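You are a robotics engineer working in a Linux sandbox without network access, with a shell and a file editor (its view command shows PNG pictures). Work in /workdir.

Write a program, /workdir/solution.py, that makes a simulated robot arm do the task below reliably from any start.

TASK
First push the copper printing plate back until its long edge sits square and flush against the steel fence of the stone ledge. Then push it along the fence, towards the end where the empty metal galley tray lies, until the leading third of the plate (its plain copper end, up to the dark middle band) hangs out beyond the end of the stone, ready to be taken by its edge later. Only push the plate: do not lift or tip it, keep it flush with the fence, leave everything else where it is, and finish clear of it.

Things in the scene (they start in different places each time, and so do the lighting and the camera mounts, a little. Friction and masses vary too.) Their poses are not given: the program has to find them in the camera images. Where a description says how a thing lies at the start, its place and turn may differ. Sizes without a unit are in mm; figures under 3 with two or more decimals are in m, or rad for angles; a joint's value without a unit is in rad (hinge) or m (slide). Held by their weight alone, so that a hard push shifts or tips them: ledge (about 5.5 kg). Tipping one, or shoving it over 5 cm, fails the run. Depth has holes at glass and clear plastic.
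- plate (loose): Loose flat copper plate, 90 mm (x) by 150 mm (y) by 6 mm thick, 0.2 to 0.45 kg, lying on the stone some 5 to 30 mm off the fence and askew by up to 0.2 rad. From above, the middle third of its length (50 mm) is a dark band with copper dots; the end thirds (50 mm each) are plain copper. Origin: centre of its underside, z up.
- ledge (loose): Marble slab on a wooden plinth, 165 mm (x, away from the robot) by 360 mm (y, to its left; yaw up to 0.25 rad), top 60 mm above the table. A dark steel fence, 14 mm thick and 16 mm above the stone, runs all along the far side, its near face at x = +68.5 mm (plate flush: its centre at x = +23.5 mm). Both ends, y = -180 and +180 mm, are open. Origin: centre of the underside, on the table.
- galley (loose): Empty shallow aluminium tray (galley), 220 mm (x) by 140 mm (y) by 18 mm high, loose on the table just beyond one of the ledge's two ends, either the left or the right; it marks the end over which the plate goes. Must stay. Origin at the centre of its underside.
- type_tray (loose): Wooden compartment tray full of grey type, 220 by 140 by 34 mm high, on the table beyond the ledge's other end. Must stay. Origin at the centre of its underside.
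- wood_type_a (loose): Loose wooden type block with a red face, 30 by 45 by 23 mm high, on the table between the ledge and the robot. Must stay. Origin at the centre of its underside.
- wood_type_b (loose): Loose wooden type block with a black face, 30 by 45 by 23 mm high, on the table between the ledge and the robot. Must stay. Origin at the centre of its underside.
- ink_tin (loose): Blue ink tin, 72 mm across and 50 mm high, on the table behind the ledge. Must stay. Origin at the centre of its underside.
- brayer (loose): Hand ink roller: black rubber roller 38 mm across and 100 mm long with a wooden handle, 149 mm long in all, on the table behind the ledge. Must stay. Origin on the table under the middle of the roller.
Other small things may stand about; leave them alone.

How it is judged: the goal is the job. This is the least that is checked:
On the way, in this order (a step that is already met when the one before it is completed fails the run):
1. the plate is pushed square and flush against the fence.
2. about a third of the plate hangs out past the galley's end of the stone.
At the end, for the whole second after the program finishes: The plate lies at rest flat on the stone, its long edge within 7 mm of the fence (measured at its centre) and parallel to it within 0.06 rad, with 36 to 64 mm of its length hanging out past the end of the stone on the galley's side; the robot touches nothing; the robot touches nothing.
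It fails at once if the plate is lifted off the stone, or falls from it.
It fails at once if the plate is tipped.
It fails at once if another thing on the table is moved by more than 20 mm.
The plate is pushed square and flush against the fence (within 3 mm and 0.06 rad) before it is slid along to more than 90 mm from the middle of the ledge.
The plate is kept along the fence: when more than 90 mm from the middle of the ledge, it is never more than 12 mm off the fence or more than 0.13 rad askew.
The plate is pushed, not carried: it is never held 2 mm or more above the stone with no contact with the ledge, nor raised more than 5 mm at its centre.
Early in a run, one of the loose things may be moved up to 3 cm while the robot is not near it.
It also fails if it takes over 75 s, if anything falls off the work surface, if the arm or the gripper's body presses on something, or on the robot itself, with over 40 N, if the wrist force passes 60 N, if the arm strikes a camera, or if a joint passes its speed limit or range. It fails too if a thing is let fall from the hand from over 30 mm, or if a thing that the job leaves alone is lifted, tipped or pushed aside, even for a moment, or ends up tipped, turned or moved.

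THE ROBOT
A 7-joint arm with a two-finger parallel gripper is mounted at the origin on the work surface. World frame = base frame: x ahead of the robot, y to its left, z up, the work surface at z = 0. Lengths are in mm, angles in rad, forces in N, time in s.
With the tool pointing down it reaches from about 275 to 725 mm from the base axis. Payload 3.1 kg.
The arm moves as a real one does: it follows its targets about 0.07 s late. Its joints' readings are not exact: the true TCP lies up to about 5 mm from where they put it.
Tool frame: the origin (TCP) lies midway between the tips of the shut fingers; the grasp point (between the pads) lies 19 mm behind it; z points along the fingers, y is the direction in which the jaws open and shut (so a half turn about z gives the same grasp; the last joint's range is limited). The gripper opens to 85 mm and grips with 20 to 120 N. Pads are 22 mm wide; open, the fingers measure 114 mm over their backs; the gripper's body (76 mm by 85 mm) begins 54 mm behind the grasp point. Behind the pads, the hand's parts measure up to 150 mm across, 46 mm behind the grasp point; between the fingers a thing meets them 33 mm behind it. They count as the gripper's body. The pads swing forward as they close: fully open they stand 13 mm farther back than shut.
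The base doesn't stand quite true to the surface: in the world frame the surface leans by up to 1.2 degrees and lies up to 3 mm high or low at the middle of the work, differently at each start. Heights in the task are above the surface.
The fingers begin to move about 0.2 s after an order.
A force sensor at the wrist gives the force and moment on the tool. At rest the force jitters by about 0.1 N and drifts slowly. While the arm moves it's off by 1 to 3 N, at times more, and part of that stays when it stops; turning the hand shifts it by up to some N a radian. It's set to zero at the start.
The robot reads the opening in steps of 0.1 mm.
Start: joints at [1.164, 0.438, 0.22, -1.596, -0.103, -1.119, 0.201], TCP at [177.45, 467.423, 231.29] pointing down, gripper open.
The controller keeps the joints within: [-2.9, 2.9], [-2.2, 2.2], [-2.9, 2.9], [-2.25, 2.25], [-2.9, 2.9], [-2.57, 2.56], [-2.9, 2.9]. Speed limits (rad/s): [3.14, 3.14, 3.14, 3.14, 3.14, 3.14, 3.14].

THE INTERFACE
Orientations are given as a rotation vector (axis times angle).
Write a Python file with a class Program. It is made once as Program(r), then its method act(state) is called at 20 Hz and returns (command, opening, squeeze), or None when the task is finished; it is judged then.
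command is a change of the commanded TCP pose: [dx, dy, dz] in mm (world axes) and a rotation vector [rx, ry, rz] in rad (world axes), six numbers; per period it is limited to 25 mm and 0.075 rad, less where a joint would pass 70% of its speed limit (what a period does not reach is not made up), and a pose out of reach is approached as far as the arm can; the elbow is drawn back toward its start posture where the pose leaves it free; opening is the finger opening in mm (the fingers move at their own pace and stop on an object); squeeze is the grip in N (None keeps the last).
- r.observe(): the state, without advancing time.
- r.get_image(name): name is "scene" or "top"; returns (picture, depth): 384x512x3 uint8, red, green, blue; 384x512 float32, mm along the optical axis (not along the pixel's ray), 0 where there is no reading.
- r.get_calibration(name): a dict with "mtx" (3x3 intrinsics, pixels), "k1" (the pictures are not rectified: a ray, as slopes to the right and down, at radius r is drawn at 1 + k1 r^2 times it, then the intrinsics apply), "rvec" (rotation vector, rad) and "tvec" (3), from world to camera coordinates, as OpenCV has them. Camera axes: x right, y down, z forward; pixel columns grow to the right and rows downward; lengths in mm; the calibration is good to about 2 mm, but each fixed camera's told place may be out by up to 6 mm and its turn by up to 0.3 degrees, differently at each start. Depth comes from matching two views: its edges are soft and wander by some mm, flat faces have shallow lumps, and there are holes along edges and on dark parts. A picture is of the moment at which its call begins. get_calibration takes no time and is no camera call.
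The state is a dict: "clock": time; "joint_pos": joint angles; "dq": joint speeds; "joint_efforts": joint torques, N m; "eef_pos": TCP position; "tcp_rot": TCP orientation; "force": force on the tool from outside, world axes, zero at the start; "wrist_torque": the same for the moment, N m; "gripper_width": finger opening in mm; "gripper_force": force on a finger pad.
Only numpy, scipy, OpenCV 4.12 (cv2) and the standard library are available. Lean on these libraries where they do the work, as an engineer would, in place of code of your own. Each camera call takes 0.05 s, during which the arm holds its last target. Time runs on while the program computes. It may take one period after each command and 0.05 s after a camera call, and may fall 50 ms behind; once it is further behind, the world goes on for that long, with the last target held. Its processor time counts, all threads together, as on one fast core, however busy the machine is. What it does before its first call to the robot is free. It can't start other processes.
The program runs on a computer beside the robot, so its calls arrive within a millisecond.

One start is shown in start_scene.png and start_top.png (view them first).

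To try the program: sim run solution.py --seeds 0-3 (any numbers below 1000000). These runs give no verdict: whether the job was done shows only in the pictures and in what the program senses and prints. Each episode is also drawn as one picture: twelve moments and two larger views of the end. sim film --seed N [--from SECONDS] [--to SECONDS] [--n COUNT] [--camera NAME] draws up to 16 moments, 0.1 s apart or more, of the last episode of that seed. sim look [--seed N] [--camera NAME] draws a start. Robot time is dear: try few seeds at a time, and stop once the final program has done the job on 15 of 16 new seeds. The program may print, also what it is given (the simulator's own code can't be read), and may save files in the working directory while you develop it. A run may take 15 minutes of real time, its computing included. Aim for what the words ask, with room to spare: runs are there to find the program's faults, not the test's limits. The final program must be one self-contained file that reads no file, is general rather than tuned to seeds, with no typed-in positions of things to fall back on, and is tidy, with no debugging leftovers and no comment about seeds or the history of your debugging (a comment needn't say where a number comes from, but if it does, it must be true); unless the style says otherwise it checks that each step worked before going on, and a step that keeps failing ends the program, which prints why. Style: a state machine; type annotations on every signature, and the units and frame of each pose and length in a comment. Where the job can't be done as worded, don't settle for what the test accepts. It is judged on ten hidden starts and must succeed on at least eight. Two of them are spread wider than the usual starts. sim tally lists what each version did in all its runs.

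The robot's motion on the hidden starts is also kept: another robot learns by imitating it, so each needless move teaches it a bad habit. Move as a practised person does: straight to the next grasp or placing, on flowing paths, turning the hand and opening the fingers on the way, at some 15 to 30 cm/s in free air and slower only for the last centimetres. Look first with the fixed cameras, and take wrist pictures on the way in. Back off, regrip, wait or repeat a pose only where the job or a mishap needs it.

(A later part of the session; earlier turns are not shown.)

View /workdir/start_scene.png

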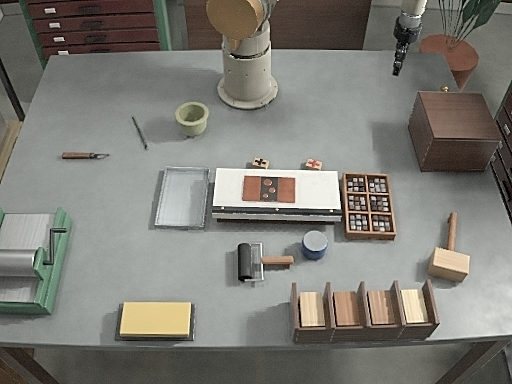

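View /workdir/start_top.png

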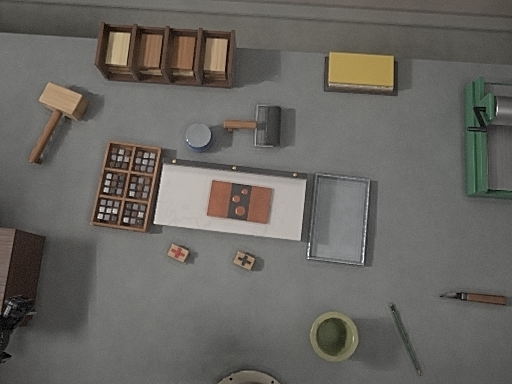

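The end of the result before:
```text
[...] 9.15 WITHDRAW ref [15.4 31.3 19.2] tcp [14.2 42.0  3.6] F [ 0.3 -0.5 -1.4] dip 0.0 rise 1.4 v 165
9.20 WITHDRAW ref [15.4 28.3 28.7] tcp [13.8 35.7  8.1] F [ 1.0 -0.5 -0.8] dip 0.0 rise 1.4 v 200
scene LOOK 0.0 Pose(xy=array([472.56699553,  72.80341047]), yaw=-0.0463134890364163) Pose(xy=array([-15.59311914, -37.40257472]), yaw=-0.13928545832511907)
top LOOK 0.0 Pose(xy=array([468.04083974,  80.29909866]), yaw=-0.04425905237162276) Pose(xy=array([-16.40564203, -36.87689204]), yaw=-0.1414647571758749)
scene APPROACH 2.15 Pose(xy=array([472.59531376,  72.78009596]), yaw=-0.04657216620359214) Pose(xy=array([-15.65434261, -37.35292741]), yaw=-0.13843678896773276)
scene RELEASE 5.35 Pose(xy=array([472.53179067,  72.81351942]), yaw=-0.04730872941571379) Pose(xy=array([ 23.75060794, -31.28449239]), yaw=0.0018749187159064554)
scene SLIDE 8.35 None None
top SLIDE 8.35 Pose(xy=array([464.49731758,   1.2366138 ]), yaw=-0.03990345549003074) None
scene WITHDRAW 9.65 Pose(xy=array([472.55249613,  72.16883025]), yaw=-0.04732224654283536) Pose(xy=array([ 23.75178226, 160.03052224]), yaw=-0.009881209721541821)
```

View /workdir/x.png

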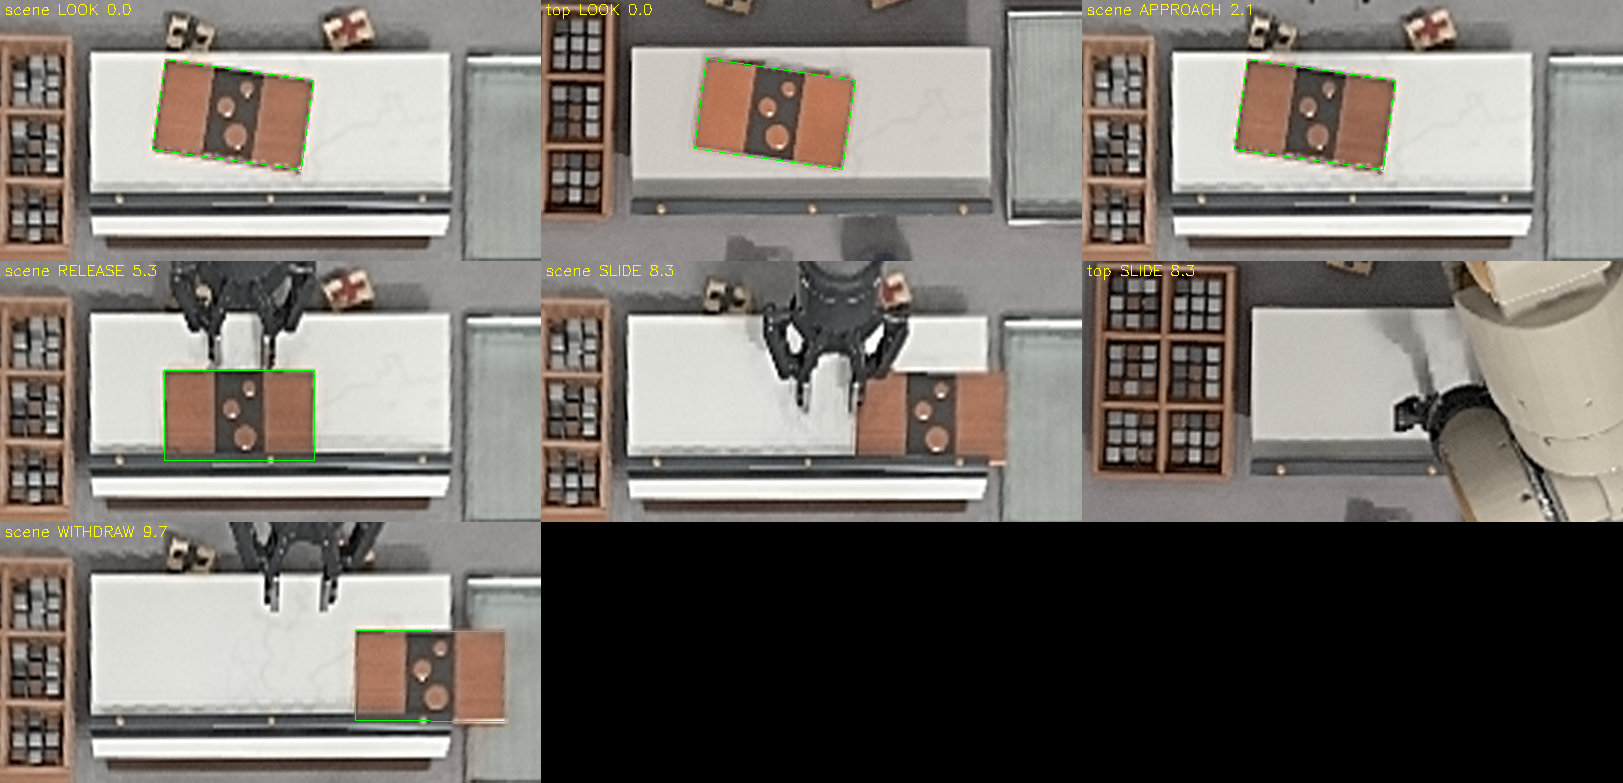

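```bash
cd /workdir; cat > j.py <<'E'
import pickle,numpy as np
from scipy.optimize import least_squares
from scipy.spatial.transform import Rotation as R
np.set_printoptions(precision=3,suppress=True,linewidth=200)
S=[l['st'] for n in ('9729','33509') for l in pickle.load(open(f'runs/{n}.pkl','rb'))['log']]
Q=np.array([s['joint_pos'] for s in S]); P=np.array([s['eef_pos'] for s in S]); RR=R.from_rotvec([s['tcp_rot'] for s in S])
print(Q.min(0),Q.max(0))
import itertools
best=[]
for sg in itertools.product((1,-1),repeat=6):
    ax=[np.array(a)*s for a,s in zip([(0,0,1),(0,1,0),(0,0,1),(0,1,0),(0,0,1),(0,1,0),(0,0,1)],(1,)+sg)]
    r=R.identity(len(Q)); rs=[]
    for i in range(7): r=r*R.from_rotvec(Q[:,i:i+1]*ax[i]); rs.append(r)
    e=(r.inv()*RR); best.append(((e*e.mean().inv()).magnitude().mean(),sg,e.mean().as_rotvec(),rs))
best.sort(key=lambda b:b[0]); print([b[:3] for b in best[:2]])
rs=best[0][3]
A=np.concatenate([np.tile(np.eye(3)[:,2:],(len(Q),1,1))]+[rs[i].as_matrix() for i in (1,3,5)]+[rs[i].as_matrix()[:,:,:2] for i in (2,)],axis=2).reshape(-1,12)
x=np.linalg.lstsq(A,P.ravel(),rcond=1e-6)[0]; print(x,np.abs(A@x-P.ravel()).max())
d=pickle.load(open('runs/9729.pkl','rb'))
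for l in d['log']:
    if 12.0<l['t']<14.7: s=l['st']; print('%.2f'%l['t'],'z %.1f'%l['tcp'][2],'Fz %.0f'%l['load'][2],(s['joint_pos'][[0,1,2,3,4,5]]*1000).round(1),s['joint_efforts'][[0,1,2,3,5]].round(1))
E
python3 j.py
```

```text
[-0.325  0.302 -0.202 -1.987 -0.237 -1.119 -0.169] [ 1.165  0.851  0.289 -1.343  0.151 -0.536  0.497]
[(np.float64(5.318628579335503e-16), (1, 1, -1, 1, -1, 1), array([-0.   ,  0.   ,  3.141])), (np.float64(0.021458149887858862), (-1, 1, 1, 1, 1, 1), array([-0.003,  0.025,  3.141]))]
[365.96   -0.    119.4   416.69    0.    -49.665 326.78    0.    -74.02  360.3     0.    -49.665] 1.1937117960769683e-12
12.05 z 30.2 Fz -1 [  243.9   757.4   229.7 -1483.6  -187.9  -905.1] [ 13.7 -38.3   2.5  29.8  -2.9]
12.10 z 27.3 Fz -0 [  253.3   772.1   235.9 -1462.6  -195.3  -912.1] [  9.  -47.7   0.4  23.9  -2.6]
12.15 z 23.1 Fz -0 [  260.9   787.2   241.4 -1444.8  -202.   -915.6] [  4.6 -57.9  -2.1  19.2  -2.8]
12.20 z 18.4 Fz 1 [  265.8   801.1   245.3 -1432.1  -208.1  -916. ] [  2.3 -63.3  -3.3  18.6  -2.2]
12.25 z 13.3 Fz -0 [  267.5   813.4   247.4 -1424.7  -213.4  -916. ] [  3.1 -69.4  -3.   19.1   1.4]
12.30 z 8.1 Fz -1 [  266.9   823.5   247.6 -1422.2  -217.3  -915.4] [-10.9 -77.3  -1.2  21.5   4.7]
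12.35 z 4.0 Fz -2 [  265.9   830.5   247.1 -1422.6  -219.7  -910.3] [-22.1 -84.2  -2.1  17.9   3.5]
12.40 z 2.2 Fz -2 [  264.8   833.8   248.  -1422.4  -220.6  -904.7] [-20.3 -82.2  -2.   13.4   2.3]
12.45 z 2.4 Fz 0 [  262.2   833.7   247.6 -1422.2  -221.3  -902.4] [-29.1 -78.7  -2.3   7.3   3.2]
12.50 z 2.8 Fz 1 [  257.5   832.9   247.6 -1422.6  -221.9  -900.3] [-30.1 -87.1  -3.5   3.4   3.4]
12.55 z 1.6 Fz 1 [  250.5   833.4   247.8 -1426.2  -221.9  -897.4] [-27.6 -93.4  -5.5   5.2   3.1]
12.60 z 0.2 Fz 0 [  241.3   833.8   247.4 -1431.2  -221.9  -894.8] [ -21.6 -105.9   -7.1    9.7    3.1]
12.65 z 0.4 Fz 2 [  233.8   832.3   248.3 -1433.8  -222.8  -891.3] [ -20.5 -111.9   -8.     7.5    2.2]
12.70 z 0.3 Fz 1 [  225.5   831.3   249.6 -1436.1  -221.6  -889.6] [ -25.  -107.1   -8.7    5.     2.3]
12.75 z 0.5 Fz 2 [  217.1   830.2   249.  -1438.7  -221.9  -888.2] [ -21.6 -107.4   -9.4    4.6    2. ]
12.80 z 0.4 Fz 1 [  208.4   829.    249.2 -1441.6  -220.8  -887.7] [ -18.9 -108.3  -10.1    6.2    2.5]
12.85 z 0.2 Fz 11 [  200.8   828.    248.7 -1444.7  -219.8  -886.1] [ -21.1 -108.9  -10.7    6.7    2.4]
12.90 z 0.2 Fz 28 [  193.8   827.2   248.  -1447.2  -220.1  -884. ] [ -23.7 -109.9  -11.1    6.4    2.1]
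12.95 z 0.2 Fz 10 [  186.3   826.2   247.4 -1449.8  -221.5  -883.8] [ -24.2 -109.2  -11.4    6.4    2.7]
13.00 z 0.4 Fz 1 [  178.9   825.4   247.2 -1451.5  -222.1  -882.7] [ -23.2 -109.9  -11.6    6.     2.3]
13.05 z 0.6 Fz 1 [  171.2   824.4   247.5 -1453.3  -222.6  -881.6] [ -22.4 -109.   -12.     6.7    2.7]
13.10 z 0.4 Fz -0 [  162.5   823.3   249.2 -1455.8  -220.9  -881.5] [ -20.1 -109.7  -12.9    7.6    2.9]
13.15 z 0.2 Fz 24 [  155.1   822.6   248.  -1458.3  -219.4  -879.7] [ -23.5 -111.5  -13.7    7.7    2.9]
13.20 z 0.5 Fz 1 [  147.6   821.8   247.7 -1459.8  -221.8  -879.5] [ -24.3 -111.6  -14.1    6.8    2.5]
13.25 z 0.5 Fz 1 [  139.4   821.1   248.5 -1461.3  -221.8  -878.5] [ -19.8 -110.9  -14.7    8.3    3. ]
13.30 z 0.5 Fz -1 [  131.4   820.4   247.6 -1463.7  -221.2  -878.5] [ -22.9 -111.9  -15.5    8.9    3.3]
13.35 z 0.5 Fz -0 [  122.7   820.1   247.  -1464.8  -221.4  -877.8] [ -17.9 -115.3  -14.     9.     3.3]
13.40 z 0.7 Fz -1 [  114.7   819.2   246.6 -1466.2  -221.3  -877.1] [ -18.2 -114.2  -12.9    9.5    3.3]
13.45 z 1.0 Fz 0 [  106.8   818.4   246.5 -1467.1  -221.3  -876.3] [ -19.3 -113.3  -13.6    9.     3.1]
13.50 z 1.3 Fz -1 [   99.    817.7   246.5 -1467.9  -221.3  -875.8] [ -19.4 -112.8  -13.4    9.1    3.2]
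13.55 z 1.6 Fz -1 [   91.2   817.    246.5 -1468.5  -221.3  -875.4] [ -19.6 -112.4  -12.9    8.9    3.2]
13.60 z 1.8 Fz -2 [   83.4   816.6   246.5 -1469.   -221.3  -875.1] [ -19.8 -112.3  -12.2    9.     3.2]
13.65 z 1.9 Fz -1 [   75.5   816.3   246.5 -1469.4  -221.3  -874.9] [ -19.8 -112.5  -11.2    9.1    3.2]
13.70 z 2.0 Fz -1 [   67.7   816.1   246.5 -1469.7  -221.3  -874.8] [ -19.8 -112.6   -9.8    9.1    3.2]
13.75 z 2.0 Fz -1 [   59.8   816.1   246.5 -1469.8  -221.3  -874.8] [ -19.8 -112.7   -8.1    9.1    3.2]
13.80 z 2.1 Fz -0 [   51.8   816.1   246.5 -1469.8  -221.3  -874.8] [ -19.7 -111.8   -6.     9.5    3. ]
13.85 z 2.2 Fz -0 [   43.9   816.1   246.5 -1469.8  -221.3  -874.8] [ -19.7 -110.3   -3.6   10.4    2.8]
13.90 z 2.2 Fz -0 [   35.9   816.1   246.5 -1469.8  -221.3  -874.8] [ -19.7 -107.8   -0.8   11.8    2.5]
13.95 z 2.3 Fz -0 [   28.    816.1   246.5 -1469.8  -221.3  -874.8] [ -19.7 -104.1    2.5   13.8    2.1]
14.00 z 2.3 Fz 0 [   19.9   816.1   246.7 -1469.8  -221.3  -874.8] [-19.5 -99.4   3.3  16.5   1.6]
14.05 z 2.4 Fz -1 [   11.8   816.1   247.6 -1469.8  -221.4  -874.8] [-18.9 -93.6   2.7  19.8   0.9]
14.10 z 2.3 Fz 1 [    3.9   816.1   248.8 -1469.8  -221.3  -874.8] [-19.4 -86.8   2.   24.1   0.1]
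14.15 z 2.3 Fz -0 [   -3.9   816.    250.  -1469.8  -221.3  -874.8] [-20.1 -79.2   1.5  28.9  -0.9]
14.20 z 2.4 Fz -1 [  -11.8   816.1   251.  -1469.2  -221.3  -874.9] [-20.3 -70.6   1.7  29.7  -2.2]
14.25 z 2.9 Fz -1 [  -19.9   816.2   251.9 -1467.4  -221.4  -874.9] [-19.9 -60.3   1.8  28.8  -3.7]
14.30 z 3.6 Fz -0 [  -27.9   816.1   252.7 -1464.9  -222.8  -875.7] [-19.8 -52.5   1.8  27.5  -3.5]
14.35 z 4.0 Fz -0 [  -35.9   816.8   253.3 -1462.4  -224.5  -877.2] [-19.9 -49.5   2.1  26.1  -3.1]
14.40 z 3.4 Fz 1 [  -43.9   819.    254.1 -1460.3  -225.7  -878. ] [-19.7 -52.2   2.2  26.1  -3.3]
14.45 z 2.2 Fz 0 [  -51.9   821.8   254.9 -1458.6  -226.8  -878.4] [-20.  -58.6   2.3  27.1  -3.5]
14.50 z 1.1 Fz 1 [  -59.9   824.5   255.8 -1457.   -227.7  -879.7] [-20.2 -64.9   2.2  28.2  -3.6]
14.55 z 0.7 Fz 0 [  -68.    826.1   256.9 -1454.9  -228.5  -882.1] [-19.9 -64.7   2.   28.7  -3.4]
14.65 z 1.4 Fz -0 [  -81.3   827.1   257.3 -1450.8  -230.1  -885.6] [-16.2 -59.6   5.   27.   -3.4]
```

```bash
cd /workdir; cat > kin.py <<'E'
import pickle,numpy as np
from scipy.spatial.transform import Rotation as R
AX=np.array([(0,0,1),(0,1,0),(0,0,1),(0,-1,0),(0,0,1),(0,-1,0),(0,0,1)],float)
S=[l['st'] for n in ('9729','33509') for l in pickle.load(open(f'/workdir/runs/{n}.pkl','rb'))['log']]
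def chain(Q):
    r=R.identity(len(Q)); rs=[]
    for i in range(7): r=r*R.from_rotvec(Q[:,i:i+1]*AX[i]); rs.append(r)
    return rs
def design(rs): return np.concatenate([np.tile(np.eye(3)[:,2:],(len(rs[0]),1,1))]+[rs[i].as_matrix() for i in (1,3,5)]+[rs[2].as_matrix()[:,:,:2]],axis=2)
X=np.linalg.lstsq(design(chain(np.array([s['joint_pos'] for s in S]))).reshape(-1,12),np.array([s['eef_pos'] for s in S]).ravel(),rcond=1e-6)[0]
def fk(Q):
    rs=chain(Q); return design(rs)@X, rs[-1]*R.from_rotvec([0,0,np.pi])
def jac(q):
    p,r=fk(np.vstack([q,q+1e-6*np.eye(7)])); return np.hstack([(p[1:]-p[0]),(r[1:]*r[0].inv()).as_rotvec()]).T/1e-6
E
cat > j2.py <<'E'
from kin import *
import sys
np.set_printoptions(precision=1,suppress=True,linewidth=200,floatmode='fixed')
d=pickle.load(open('runs/%s.pkl'%sys.argv[1],'rb')); L=d['log'][:-1]
C=np.array([177.45,467.423,231.29])+np.cumsum([l['cmd'][:3] for l in L],0)
r=R.from_rotvec(L[0]['st']['tcp_rot']); r=R.from_rotvec(np.cross(r.apply([0,0,1]),[0,0,-1]))*r; CR=[]
for l in L: r=R.from_rotvec(l['cmd'][3:])*r; CR.append(r)
T=np.array([l['t'] for l in L])
for i,l in enumerate(L):
    if float(sys.argv[2])<l['t']<float(sys.argv[3]):
        s=l['st']; c=np.array([np.interp(l['t']-0.117,T,C[:,k]) for k in range(3)])
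        e=np.r_[s['eef_pos']-c,(R.from_rotvec(s['tcp_rot'])*CR[i-2].inv()).as_rotvec()]
        J=jac(s['joint_pos']); k=[0,1,3,4,5,6]; eq=np.linalg.solve(J[:,k],e)
        print('%.2f'%l['t'],'e',e[:3],'rot',e[3:]*1000,'eq(1,2,4,5,6)',eq[:5]*1000,'dq2,4',s['dq'][[1,3]]*1000,'tau',s['joint_efforts'][[1,3]],'Fz %.0f'%l['load'][2])
print(J[:3].round())
E
python3 j2.py 9729 12.1 14.6; python3 j2.py 33509 6.2 8.3
```

```text
12.15 e [0.9 3.1 3.9] rot [ 4.9 -6.4 -0.0] eq(1,2,4,5,6) [ 2.8 -7.4 -0.8  3.5  1.7] dq2,4 [293.6 305.5] tau [-57.9  19.2] Fz -0
12.20 e [0.7 3.6 3.4] rot [ 5.0 -5.6  1.1] eq(1,2,4,5,6) [ 3.6 -6.1 -0.2  3.7  1.8] dq2,4 [262.7 202.8] tau [-63.3  18.6] Fz 1
12.25 e [-0.3  2.7  2.4] rot [ 2.7 -2.2  1.6] eq(1,2,4,5,6) [ 3.3 -4.4 -0.2  2.9 -0.6] dq2,4 [227.1  94.7] tau [-69.4  19.1] Fz -0
12.30 e [-2.1  0.7  1.1] rot [-1.1  3.2  1.3] eq(1,2,4,5,6) [ 2.2 -2.7 -1.4  1.8 -4.4] dq2,4 [174.8   8.1] tau [-77.3  21.5] Fz -1
12.35 e [-2.8  0.7  0.1] rot [-2.3  5.0  1.5] eq(1,2,4,5,6) [ 2.8 -1.2 -2.1  1.1 -4.5] dq2,4 [106.9  -2.8] tau [-84.2  17.9] Fz -2
12.40 e [-2.1  3.3  0.0] rot [0.0 2.9 1.7] eq(1,2,4,5,6) [ 5.9  0.1  0.7  2.1 -3.0] dq2,4 [24.4  3.1] tau [-82.2  13.4] Fz -2
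12.45 e [-0.8  3.1  0.7] rot [0.6 0.4 1.9] eq(1,2,4,5,6) [ 5.1 -0.5  1.9  1.4 -2.3] dq2,4 [-20.6   5.6] tau [-78.7   7.3] Fz 0
12.50 e [0.5 3.3 1.3] rot [ 1.3 -2.1  2.9] eq(1,2,4,5,6) [ 4.8 -0.6  3.7  0.8 -1.7] dq2,4 [ -2.6 -37.9] tau [-87.1   3.4] Fz 1
12.55 e [0.2 3.4 0.4] rot [ 1.4 -0.9  3.4] eq(1,2,4,5,6) [ 4.9  1.0  3.7  1.1 -1.2] dq2,4 [ 16.1 -94.3] tau [-93.4   5.2] Fz 1
12.60 e [-0.6  2.0 -0.7] rot [0.4 1.5 2.1] eq(1,2,4,5,6) [ 3.1  2.1  2.2  1.0 -1.3] dq2,4 [ -3.4 -96.1] tau [-105.9    9.7] Fz 0
12.65 e [ 0.4  2.8 -0.5] rot [ 1.5 -0.9  3.4] eq(1,2,4,5,6) [3.8 2.3 3.4 0.8 0.4] dq2,4 [ -0.6 -56.4] tau [-111.9    7.5] Fz 2
12.70 e [ 0.6  3.6 -0.8] rot [ 3.4 -0.7  3.1] eq(1,2,4,5,6) [4.0 3.2 4.7 2.9 0.8] dq2,4 [  3.2 -59.1] tau [-107.1    5.0] Fz 1
12.75 e [ 1.0  2.7 -0.8] rot [ 2.7 -1.0  2.4] eq(1,2,4,5,6) [2.9 3.4 4.8 1.9 0.7] dq2,4 [ -2.3 -35.0] tau [-107.4    4.6] Fz 2
12.80 e [ 0.5  2.4 -1.1] rot [3.0 0.5 0.9] eq(1,2,4,5,6) [ 2.1  3.6  4.8  3.1 -0.2] dq2,4 [-19.6 -29.0] tau [-108.3    6.2] Fz 1
12.85 e [ 0.2  2.2 -1.3] rot [ 3.1  1.1 -0.0] eq(1,2,4,5,6) [1.8 3.6 4.1 3.4 0.1] dq2,4 [-44.0   2.4] tau [-108.9    6.7] Fz 11
12.90 e [ 0.4  2.2 -1.4] rot [2.7 0.5 0.7] eq(1,2,4,5,6) [2.1 3.8 3.8 2.6 0.8] dq2,4 [-53.3 -20.6] tau [-109.9    6.4] Fz 28
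12.95 e [ 0.2  1.3 -1.4] rot [0.6 1.0 1.5] eq(1,2,4,5,6) [ 1.8  3.7  3.1  0.4 -0.1] dq2,4 [-24.2 -85.4] tau [-109.2    6.4] Fz 10
13.00 e [ 0.5  1.4 -1.4] rot [0.2 0.4 2.6] eq(1,2,4,5,6) [ 2.0  3.9  3.5 -0.5  0.1] dq2,4 [ -24.9 -100.6] tau [-109.9    6.0] Fz 1
13.05 e [ 0.7  1.4 -1.3] rot [ 0.0 -0.0  3.2] eq(1,2,4,5,6) [ 2.2  4.0  3.7 -0.9  0.2] dq2,4 [ -5.2 -38.4] tau [-109.0    6.7] Fz 1
13.10 e [ 0.0  2.1 -1.5] rot [1.8 1.8 2.6] eq(1,2,4,5,6) [ 2.3  4.2  4.1  2.2 -0.8] dq2,4 [-10.0 -25.7] tau [-109.7    7.6] Fz -0
13.15 e [-0.4  1.9 -1.8] rot [2.1 2.2 1.6] eq(1,2,4,5,6) [1.9 3.9 2.7 2.6 0.1] dq2,4 [-29.7  -4.3] tau [-111.5    7.7] Fz 24
13.20 e [-0.1  1.1 -1.5] rot [-0.1  1.6  3.3] eq(1,2,4,5,6) [ 1.9  3.7  2.7 -0.2 -0.6] dq2,4 [-23.9 -85.5] tau [-111.6    6.8] Fz 1
13.25 e [ 0.1  1.4 -1.5] rot [0.6 1.4 3.4] eq(1,2,4,5,6) [ 1.9  3.8  3.1  0.5 -0.4] dq2,4 [0.7 0.7] tau [-110.9    8.3] Fz 1
13.30 e [-0.7  0.6 -1.6] rot [-0.4  3.0  2.4] eq(1,2,4,5,6) [ 1.1  3.4  1.4  0.2 -1.0] dq2,4 [ -2.0 -23.8] tau [-111.9    8.9] Fz -1
13.35 e [-0.6 -0.5 -1.6] rot [-1.0  2.9  1.3] eq(1,2,4,5,6) [-0.3  3.4  1.2 -0.7 -1.0] dq2,4 [-16.6 -38.2] tau [-115.3    9.0] Fz -0
13.40 e [-0.5 -0.9 -1.4] rot [-1.2  2.6  0.7] eq(1,2,4,5,6) [-0.8  2.7  0.5 -1.0 -0.8] dq2,4 [-15.3 -15.7] tau [-114.2    9.5] Fz -1
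13.45 e [-0.3 -0.9 -1.1] rot [-1.1  1.9  0.6] eq(1,2,4,5,6) [-1.0  2.2  0.5 -1.1 -0.5] dq2,4 [-17.0 -19.9] tau [-113.3    9.0] Fz 0
13.50 e [-0.1 -1.0 -0.8] rot [-1.1  1.3  0.5] eq(1,2,4,5,6) [-1.1  1.7  0.4 -1.2 -0.4] dq2,4 [-13.3 -11.9] tau [-112.8    9.1] Fz -1
13.55 e [ 0.0 -1.0 -0.5] rot [-1.0  0.8  0.4] eq(1,2,4,5,6) [-1.2  1.2  0.3 -1.2 -0.4] dq2,4 [-10.4 -11.3] tau [-112.4    8.9] Fz -1
13.60 e [ 0.1 -1.1 -0.3] rot [-1.0  0.5  0.2] eq(1,2,4,5,6) [-1.2  0.8  0.2 -1.3 -0.3] dq2,4 [-5.8 -8.2] tau [-112.3    9.0] Fz -2
13.65 e [ 0.1 -1.2 -0.2] rot [-1.1  0.3  0.0] eq(1,2,4,5,6) [-1.4  0.5  0.1 -1.3 -0.3] dq2,4 [-4.5 -7.3] tau [-112.5    9.1] Fz -1
13.70 e [ 0.1 -1.3 -0.1] rot [-1.1  0.2 -0.3] eq(1,2,4,5,6) [-1.6  0.3 -0.1 -1.4 -0.2] dq2,4 [-2.4 -3.9] tau [-112.6    9.1] Fz -1
13.75 e [ 0.1 -1.4 -0.1] rot [-1.2  0.2 -0.6] eq(1,2,4,5,6) [-1.7  0.1 -0.3 -1.5 -0.2] dq2,4 [-0.4 -0.4] tau [-112.7    9.1] Fz -1
13.80 e [ 0.0 -1.6 -0.0] rot [-1.2  0.1 -1.0] eq(1,2,4,5,6) [-2.0 -0.0 -0.5 -1.5 -0.1] dq2,4 [ 1.0 -1.1] tau [-111.8    9.5] Fz -0
13.85 e [ 0.0 -1.7  0.0] rot [-1.3  0.0 -1.5] eq(1,2,4,5,6) [-2.2 -0.3 -0.9 -1.6  0.1] dq2,4 [-0.3  0.3] tau [-110.3   10.4] Fz -0
13.90 e [-0.1 -1.9  0.1] rot [-1.3 -0.1 -1.9] eq(1,2,4,5,6) [-2.5 -0.6 -1.3 -1.7  0.3] dq2,4 [0.8 0.4] tau [-107.8   11.8] Fz -0
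13.95 e [-0.2 -2.1  0.2] rot [-1.4 -0.1 -2.4] eq(1,2,4,5,6) [-2.8 -1.0 -2.0 -1.7  0.6] dq2,4 [ 0.6 -1.0] tau [-104.1   13.8] Fz -0
14.00 e [-0.4 -2.2  0.3] rot [-1.3 -0.2 -2.8] eq(1,2,4,5,6) [-3.1 -1.5 -2.7 -1.6  0.9] dq2,4 [-0.1  0.2] tau [-99.4  16.5] Fz 0
14.05 e [-0.5 -1.9  0.4] rot [-0.7 -0.3 -2.8] eq(1,2,4,5,6) [-3.0 -1.9 -3.1 -0.8  1.3] dq2,4 [0.4 0.5] tau [-93.6  19.8] Fz -1
14.10 e [-0.7 -1.3  0.4] rot [ 0.1 -0.4 -2.5] eq(1,2,4,5,6) [-2.4 -2.3 -3.6  0.3  1.7] dq2,4 [-1.1  0.5] tau [-86.8  24.1] Fz 1
14.15 e [-0.8 -0.7  0.5] rot [ 1.0 -0.6 -2.1] eq(1,2,4,5,6) [-1.9 -2.8 -4.2  1.3  2.2] dq2,4 [-0.9  1.0] tau [-79.2  28.9] Fz -0
14.20 e [-0.8 -0.3  0.6] rot [ 1.7 -1.0 -2.1] eq(1,2,4,5,6) [-1.6 -3.3 -4.5  2.2  2.8] dq2,4 [ 3.5 26.5] tau [-70.6  29.7] Fz -1
14.25 e [-0.1  0.0  1.1] rot [ 2.5 -2.9 -2.3] eq(1,2,4,5,6) [-1.5 -3.8 -3.8  2.8  3.6] dq2,4 [-2.3 41.7] tau [-60.3  28.8] Fz -1
14.30 e [ 0.9 -0.1  1.9] rot [ 2.1 -5.0 -1.9] eq(1,2,4,5,6) [-1.4 -4.6 -2.6  2.1  3.6] dq2,4 [ 2.1 54.1] tau [-52.5  27.5] Fz -0
14.35 e [ 1.5 -0.4  2.5] rot [ 1.2 -5.8 -1.5] eq(1,2,4,5,6) [-1.4 -4.9 -1.4  1.1  2.7] dq2,4 [31.5 46.4] tau [-49.5  26.1] Fz -0
14.40 e [ 1.5 -0.5  2.3] rot [ 0.9 -5.4 -1.4] eq(1,2,4,5,6) [-1.4 -4.3 -0.7  0.9  2.1] dq2,4 [51.2 37.1] tau [-52.2  26.1] Fz 1
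14.45 e [ 1.2 -0.5  1.7] rot [ 0.8 -4.1 -1.2] eq(1,2,4,5,6) [-1.3 -3.2 -0.5  0.8  1.6] dq2,4 [58.5 32.5] tau [-58.6  27.1] Fz 0
14.50 e [ 0.5 -0.5  0.9] rot [ 0.7 -2.1 -1.0] eq(1,2,4,5,6) [-1.3 -1.8 -0.6  0.9  1.1] dq2,4 [45.4 34.9] tau [-64.9  28.2] Fz 1
14.55 e [-0.0 -0.5  0.2] rot [ 0.6 -0.5 -0.8] eq(1,2,4,5,6) [-1.2 -0.7 -0.6  0.8  0.6] dq2,4 [20.5 47.0] tau [-64.7  28.7] Fz 0
[[  -0.0 -302.0   96.0  553.0 -115.0  349.0    0.0]
 [ 591.0   21.0  617.0   10.0  258.0   90.0    0.0]
 [  -0.0 -589.0  -58.0  260.0  -55.0    3.0    0.0]]
6.25 e [-1.3 -2.4  2.8] rot [-1.6 -1.3 -8.6] eq(1,2,4,5,6) [-4.2 -7.4 -3.9 -1.5 -2.2] dq2,4 [268.2 140.1] tau [-46.2  17.7] Fz 1
6.30 e [-2.1 -2.1  1.8] rot [-1.3  1.8 -7.7] eq(1,2,4,5,6) [-3.7 -5.1 -3.5 -1.2 -3.4] dq2,4 [244.3  66.6] tau [-54.5  18.5] Fz -1
6.35 e [-1.9 -1.2  0.8] rot [-0.5  2.1 -4.9] eq(1,2,4,5,6) [-2.4 -2.8 -3.0 -0.4 -1.9] dq2,4 [187.4  12.6] tau [-63.8  20.1] Fz -1
6.40 e [-1.9 -0.6 -0.0] rot [ 0.6  3.0 -2.7] eq(1,2,4,5,6) [-1.8 -1.0 -2.4  1.1 -1.6] dq2,4 [121.8  -3.2] tau [-69.6  18.9] Fz -1
6.45 e [-1.8 -1.8 -0.3] rot [ 0.6  3.0 -4.9] eq(1,2,4,5,6) [-4.2  0.1 -1.2  1.0 -1.8] dq2,4 [41.9 -1.0] tau [-70.0  16.6] Fz -2
6.50 e [-1.1 -1.7 -0.0] rot [ 0.2  1.9 -4.8] eq(1,2,4,5,6) [-3.7 -0.1 -0.4  0.5 -1.6] dq2,4 [-16.4   7.2] tau [-63.0  14.0] Fz -1
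6.55 e [-0.0 -2.3  0.5] rot [-0.6 -0.2 -6.4] eq(1,2,4,5,6) [-4.3 -0.6  0.8 -0.8 -1.2] dq2,4 [0.0 0.1] tau [-69.9   9.8] Fz 1
6.60 e [ 0.3 -2.3  0.1] rot [-0.7 -0.2 -6.4] eq(1,2,4,5,6) [-4.4  0.5  1.6 -0.9 -0.9] dq2,4 [ 9.0 -8.7] tau [-73.2   4.8] Fz -1
6.65 e [ 1.0 -1.3  0.2] rot [-0.7 -0.8 -3.2] eq(1,2,4,5,6) [-2.1  0.9  2.9 -1.0 -1.2] dq2,4 [ -5.9 -10.6] tau [-77.7   4.2] Fz 0
6.70 e [ 1.3 -0.1  0.0] rot [ 0.1 -1.2 -2.0] eq(1,2,4,5,6) [-0.2  1.2  3.0  0.1 -0.6] dq2,4 [  6.5 -27.1] tau [-83.4   4.8] Fz 1
6.75 e [ 0.9 -0.3 -0.2] rot [-1.0 -0.3 -0.8] eq(1,2,4,5,6) [ 0.2  1.5  2.3 -1.6 -0.6] dq2,4 [-15.0 -37.6] tau [-89.3   4.8] Fz 3
6.80 e [ 0.5 -0.9 -0.3] rot [-2.2  0.5 -0.6] eq(1,2,4,5,6) [-0.2  1.6  1.5 -3.5 -0.6] dq2,4 [ -3.4 -16.6] tau [-94.2   4.9] Fz 8
6.85 e [ 0.2 -1.3 -0.4] rot [-2.8  1.1 -0.9] eq(1,2,4,5,6) [-0.7  1.7  1.1 -4.5 -0.8] dq2,4 [-0.0 -9.8] tau [-97.5   4.6] Fz 10
6.90 e [ 0.1 -1.8 -0.5] rot [-3.4  1.5 -1.2] eq(1,2,4,5,6) [-1.3  1.9  0.9 -5.3 -0.8] dq2,4 [-4.2 -8.8] tau [-96.8   4.0] Fz 10
6.95 e [-0.0 -1.8 -0.6] rot [-3.2  1.6 -1.6] eq(1,2,4,5,6) [-1.4  2.1  0.7 -5.1 -0.6] dq2,4 [-7.2 -9.7] tau [-95.6   4.3] Fz 8
7.00 e [-0.1 -1.4 -0.7] rot [-2.8  1.6 -1.3] eq(1,2,4,5,6) [-0.9  2.3  0.7 -4.4 -0.5] dq2,4 [-4.3 -6.3] tau [-95.9   5.0] Fz 7
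7.05 e [-0.0 -1.0 -0.9] rot [-2.4  1.6 -0.9] eq(1,2,4,5,6) [-0.4  2.5  0.8 -3.8 -0.2] dq2,4 [-4.3 -2.2] tau [-96.4   5.2] Fz 6
7.10 e [ 0.0 -0.7 -1.0] rot [-2.0  1.5 -0.8] eq(1,2,4,5,6) [-0.1  2.7  0.8 -3.2  0.1] dq2,4 [-2.3  0.3] tau [-96.8   5.7] Fz 6
7.15 e [ 0.0 -0.5 -1.1] rot [-1.7  1.3 -0.7] eq(1,2,4,5,6) [ 0.2  2.8  0.7 -2.8  0.6] dq2,4 [-2.7 -2.0] tau [-97.2   6.7] Fz 5
7.20 e [-0.1 -0.3 -1.2] rot [-1.5  1.3 -0.7] eq(1,2,4,5,6) [ 0.3  2.9  0.4 -2.5  1.1] dq2,4 [-2.0  0.7] tau [-96.6   8.0] Fz 4
7.25 e [-0.2 -0.3 -1.3] rot [-1.4  1.2 -0.9] eq(1,2,4,5,6) [ 0.3  2.8 -0.1 -2.4  1.5] dq2,4 [-1.6  0.9] tau [-95.7   9.7] Fz 5
7.30 e [-0.3 -0.4 -1.3] rot [-1.5  1.2 -1.0] eq(1,2,4,5,6) [ 0.1  2.6 -0.7 -2.5  1.9] dq2,4 [-0.2 -1.0] tau [-95.2  11.8] Fz 5
7.35 e [-0.5 -0.6 -1.4] rot [-1.7  1.1 -0.8] eq(1,2,4,5,6) [ 0.0  2.5 -1.5 -3.0  2.6] dq2,4 [0.1 0.5] tau [-95.0  14.4] Fz 7
7.40 e [-0.6 -0.7 -1.5] rot [-1.8  1.0 -0.8] eq(1,2,4,5,6) [-0.1  2.4 -2.4 -3.2  3.4] dq2,4 [-0.6  0.9] tau [-94.1  17.4] Fz 7
7.45 e [-0.9 -0.8 -1.6] rot [-1.9  1.0 -0.8] eq(1,2,4,5,6) [-0.2  2.2 -3.4 -3.4  4.3] dq2,4 [-1.0  0.3] tau [-92.9  20.8] Fz 8
7.50 e [-1.2 -1.0 -1.8] rot [-2.0  0.9 -0.9] eq(1,2,4,5,6) [-0.4  2.0 -4.6 -3.7  5.3] dq2,4 [-1.0  0.1] tau [-91.2  24.4] Fz 9
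7.55 e [-1.5 -1.0 -1.9] rot [-2.0  1.3 -1.0] eq(1,2,4,5,6) [-0.5  1.9 -5.4 -3.5  5.6] dq2,4 [ 3.0 18.5] tau [-89.2  24.4] Fz 6
7.60 e [-1.8 -0.6 -1.9] rot [-1.4  1.8 -1.0] eq(1,2,4,5,6) [-0.0  1.9 -5.5 -2.5  5.3] dq2,4 [ 3.3 24.9] tau [-86.8  24.1] Fz 3
7.65 e [-1.8  0.2 -2.0] rot [-0.3  1.8 -0.6] eq(1,2,4,5,6) [ 0.9  2.0 -5.2 -0.8  5.4] dq2,4 [ 4.4 33.4] tau [-85.0  25.5] Fz 1
7.70 e [-1.8  1.1 -1.9] rot [ 0.7  1.9 -0.0] eq(1,2,4,5,6) [ 2.1  2.0 -4.2  1.0  4.5] dq2,4 [ 1.2 50.0] tau [-82.9  25.6] Fz -1
7.75 e [-1.4  1.6 -1.4] rot [1.1 1.4 0.3] eq(1,2,4,5,6) [ 2.7  1.4 -3.0  1.7  3.4] dq2,4 [-2.2 59.2] tau [-80.0  24.9] Fz 0
7.80 e [-0.7  1.4 -0.8] rot [0.8 0.3 0.5] eq(1,2,4,5,6) [ 2.5  0.7 -2.1  1.0  2.7] dq2,4 [ 1.3 57.0] tau [-75.8  24.2] Fz 1
7.85 e [-0.3  1.2 -0.3] rot [ 0.6 -0.5  0.3] eq(1,2,4,5,6) [ 2.2 -0.0 -1.4  0.5  2.1] dq2,4 [ 1.7 52.5] tau [-70.2  24.2] Fz -1
7.90 e [0.0 1.1 0.2] rot [ 0.5 -1.3 -0.1] eq(1,2,4,5,6) [ 1.9 -0.9 -1.1  0.3  1.6] dq2,4 [-1.3 51.8] tau [-63.4  24.6] Fz -0
7.95 e [0.3 1.0 0.7] rot [ 0.6 -2.0 -0.3] eq(1,2,4,5,6) [ 1.8 -1.7 -0.7  0.3  1.2] dq2,4 [ 1.6 52.0] tau [-53.8  24.8] Fz -0
8.00 e [0.6 1.0 1.2] rot [ 0.7 -2.9 -0.3] eq(1,2,4,5,6) [ 1.7 -2.7 -0.5  0.2  0.8] dq2,4 [ 0.8 52.9] tau [-41.1  24.9] Fz -0
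8.05 e [1.0 1.0 1.8] rot [ 0.8 -3.9 -0.4] eq(1,2,4,5,6) [ 1.6 -3.7 -0.2  0.1  0.5] dq2,4 [22.4 58.0] tau [-38.3  24.8] Fz -1
8.10 e [1.2 1.0 1.8] rot [ 0.8 -4.1 -0.5] eq(1,2,4,5,6) [ 1.5 -3.6  0.1 -0.1  0.5] dq2,4 [51.0 55.6] tau [-40.0  24.5] Fz 1
8.15 e [1.0 0.9 1.4] rot [ 0.7 -3.4 -0.5] eq(1,2,4,5,6) [ 1.4 -2.8  0.3 -0.0  0.4] dq2,4 [57.5 54.9] tau [-46.3  24.7] Fz 0
8.20 e [0.6 0.9 0.9] rot [ 0.5 -2.0 -0.6] eq(1,2,4,5,6) [ 1.4 -1.7  0.3  0.1  0.1] dq2,4 [47.7 58.9] tau [-52.0  25.4] Fz -1
8.25 e [0.1 0.8 0.4] rot [ 0.2 -0.6 -0.7] eq(1,2,4,5,6) [ 1.4 -0.7  0.2  0.2 -0.2] dq2,4 [26.6 66.0] tau [-52.6  25.7] Fz -0
[[ -85.0 -297.0  -17.0  586.0 -136.0  337.0    0.0]
 [ 486.0  -62.0  580.0  158.0  200.0  127.0    0.0]
 [  -0.0 -493.0  -89.0  208.0  -46.0   -5.0    0.0]]
```

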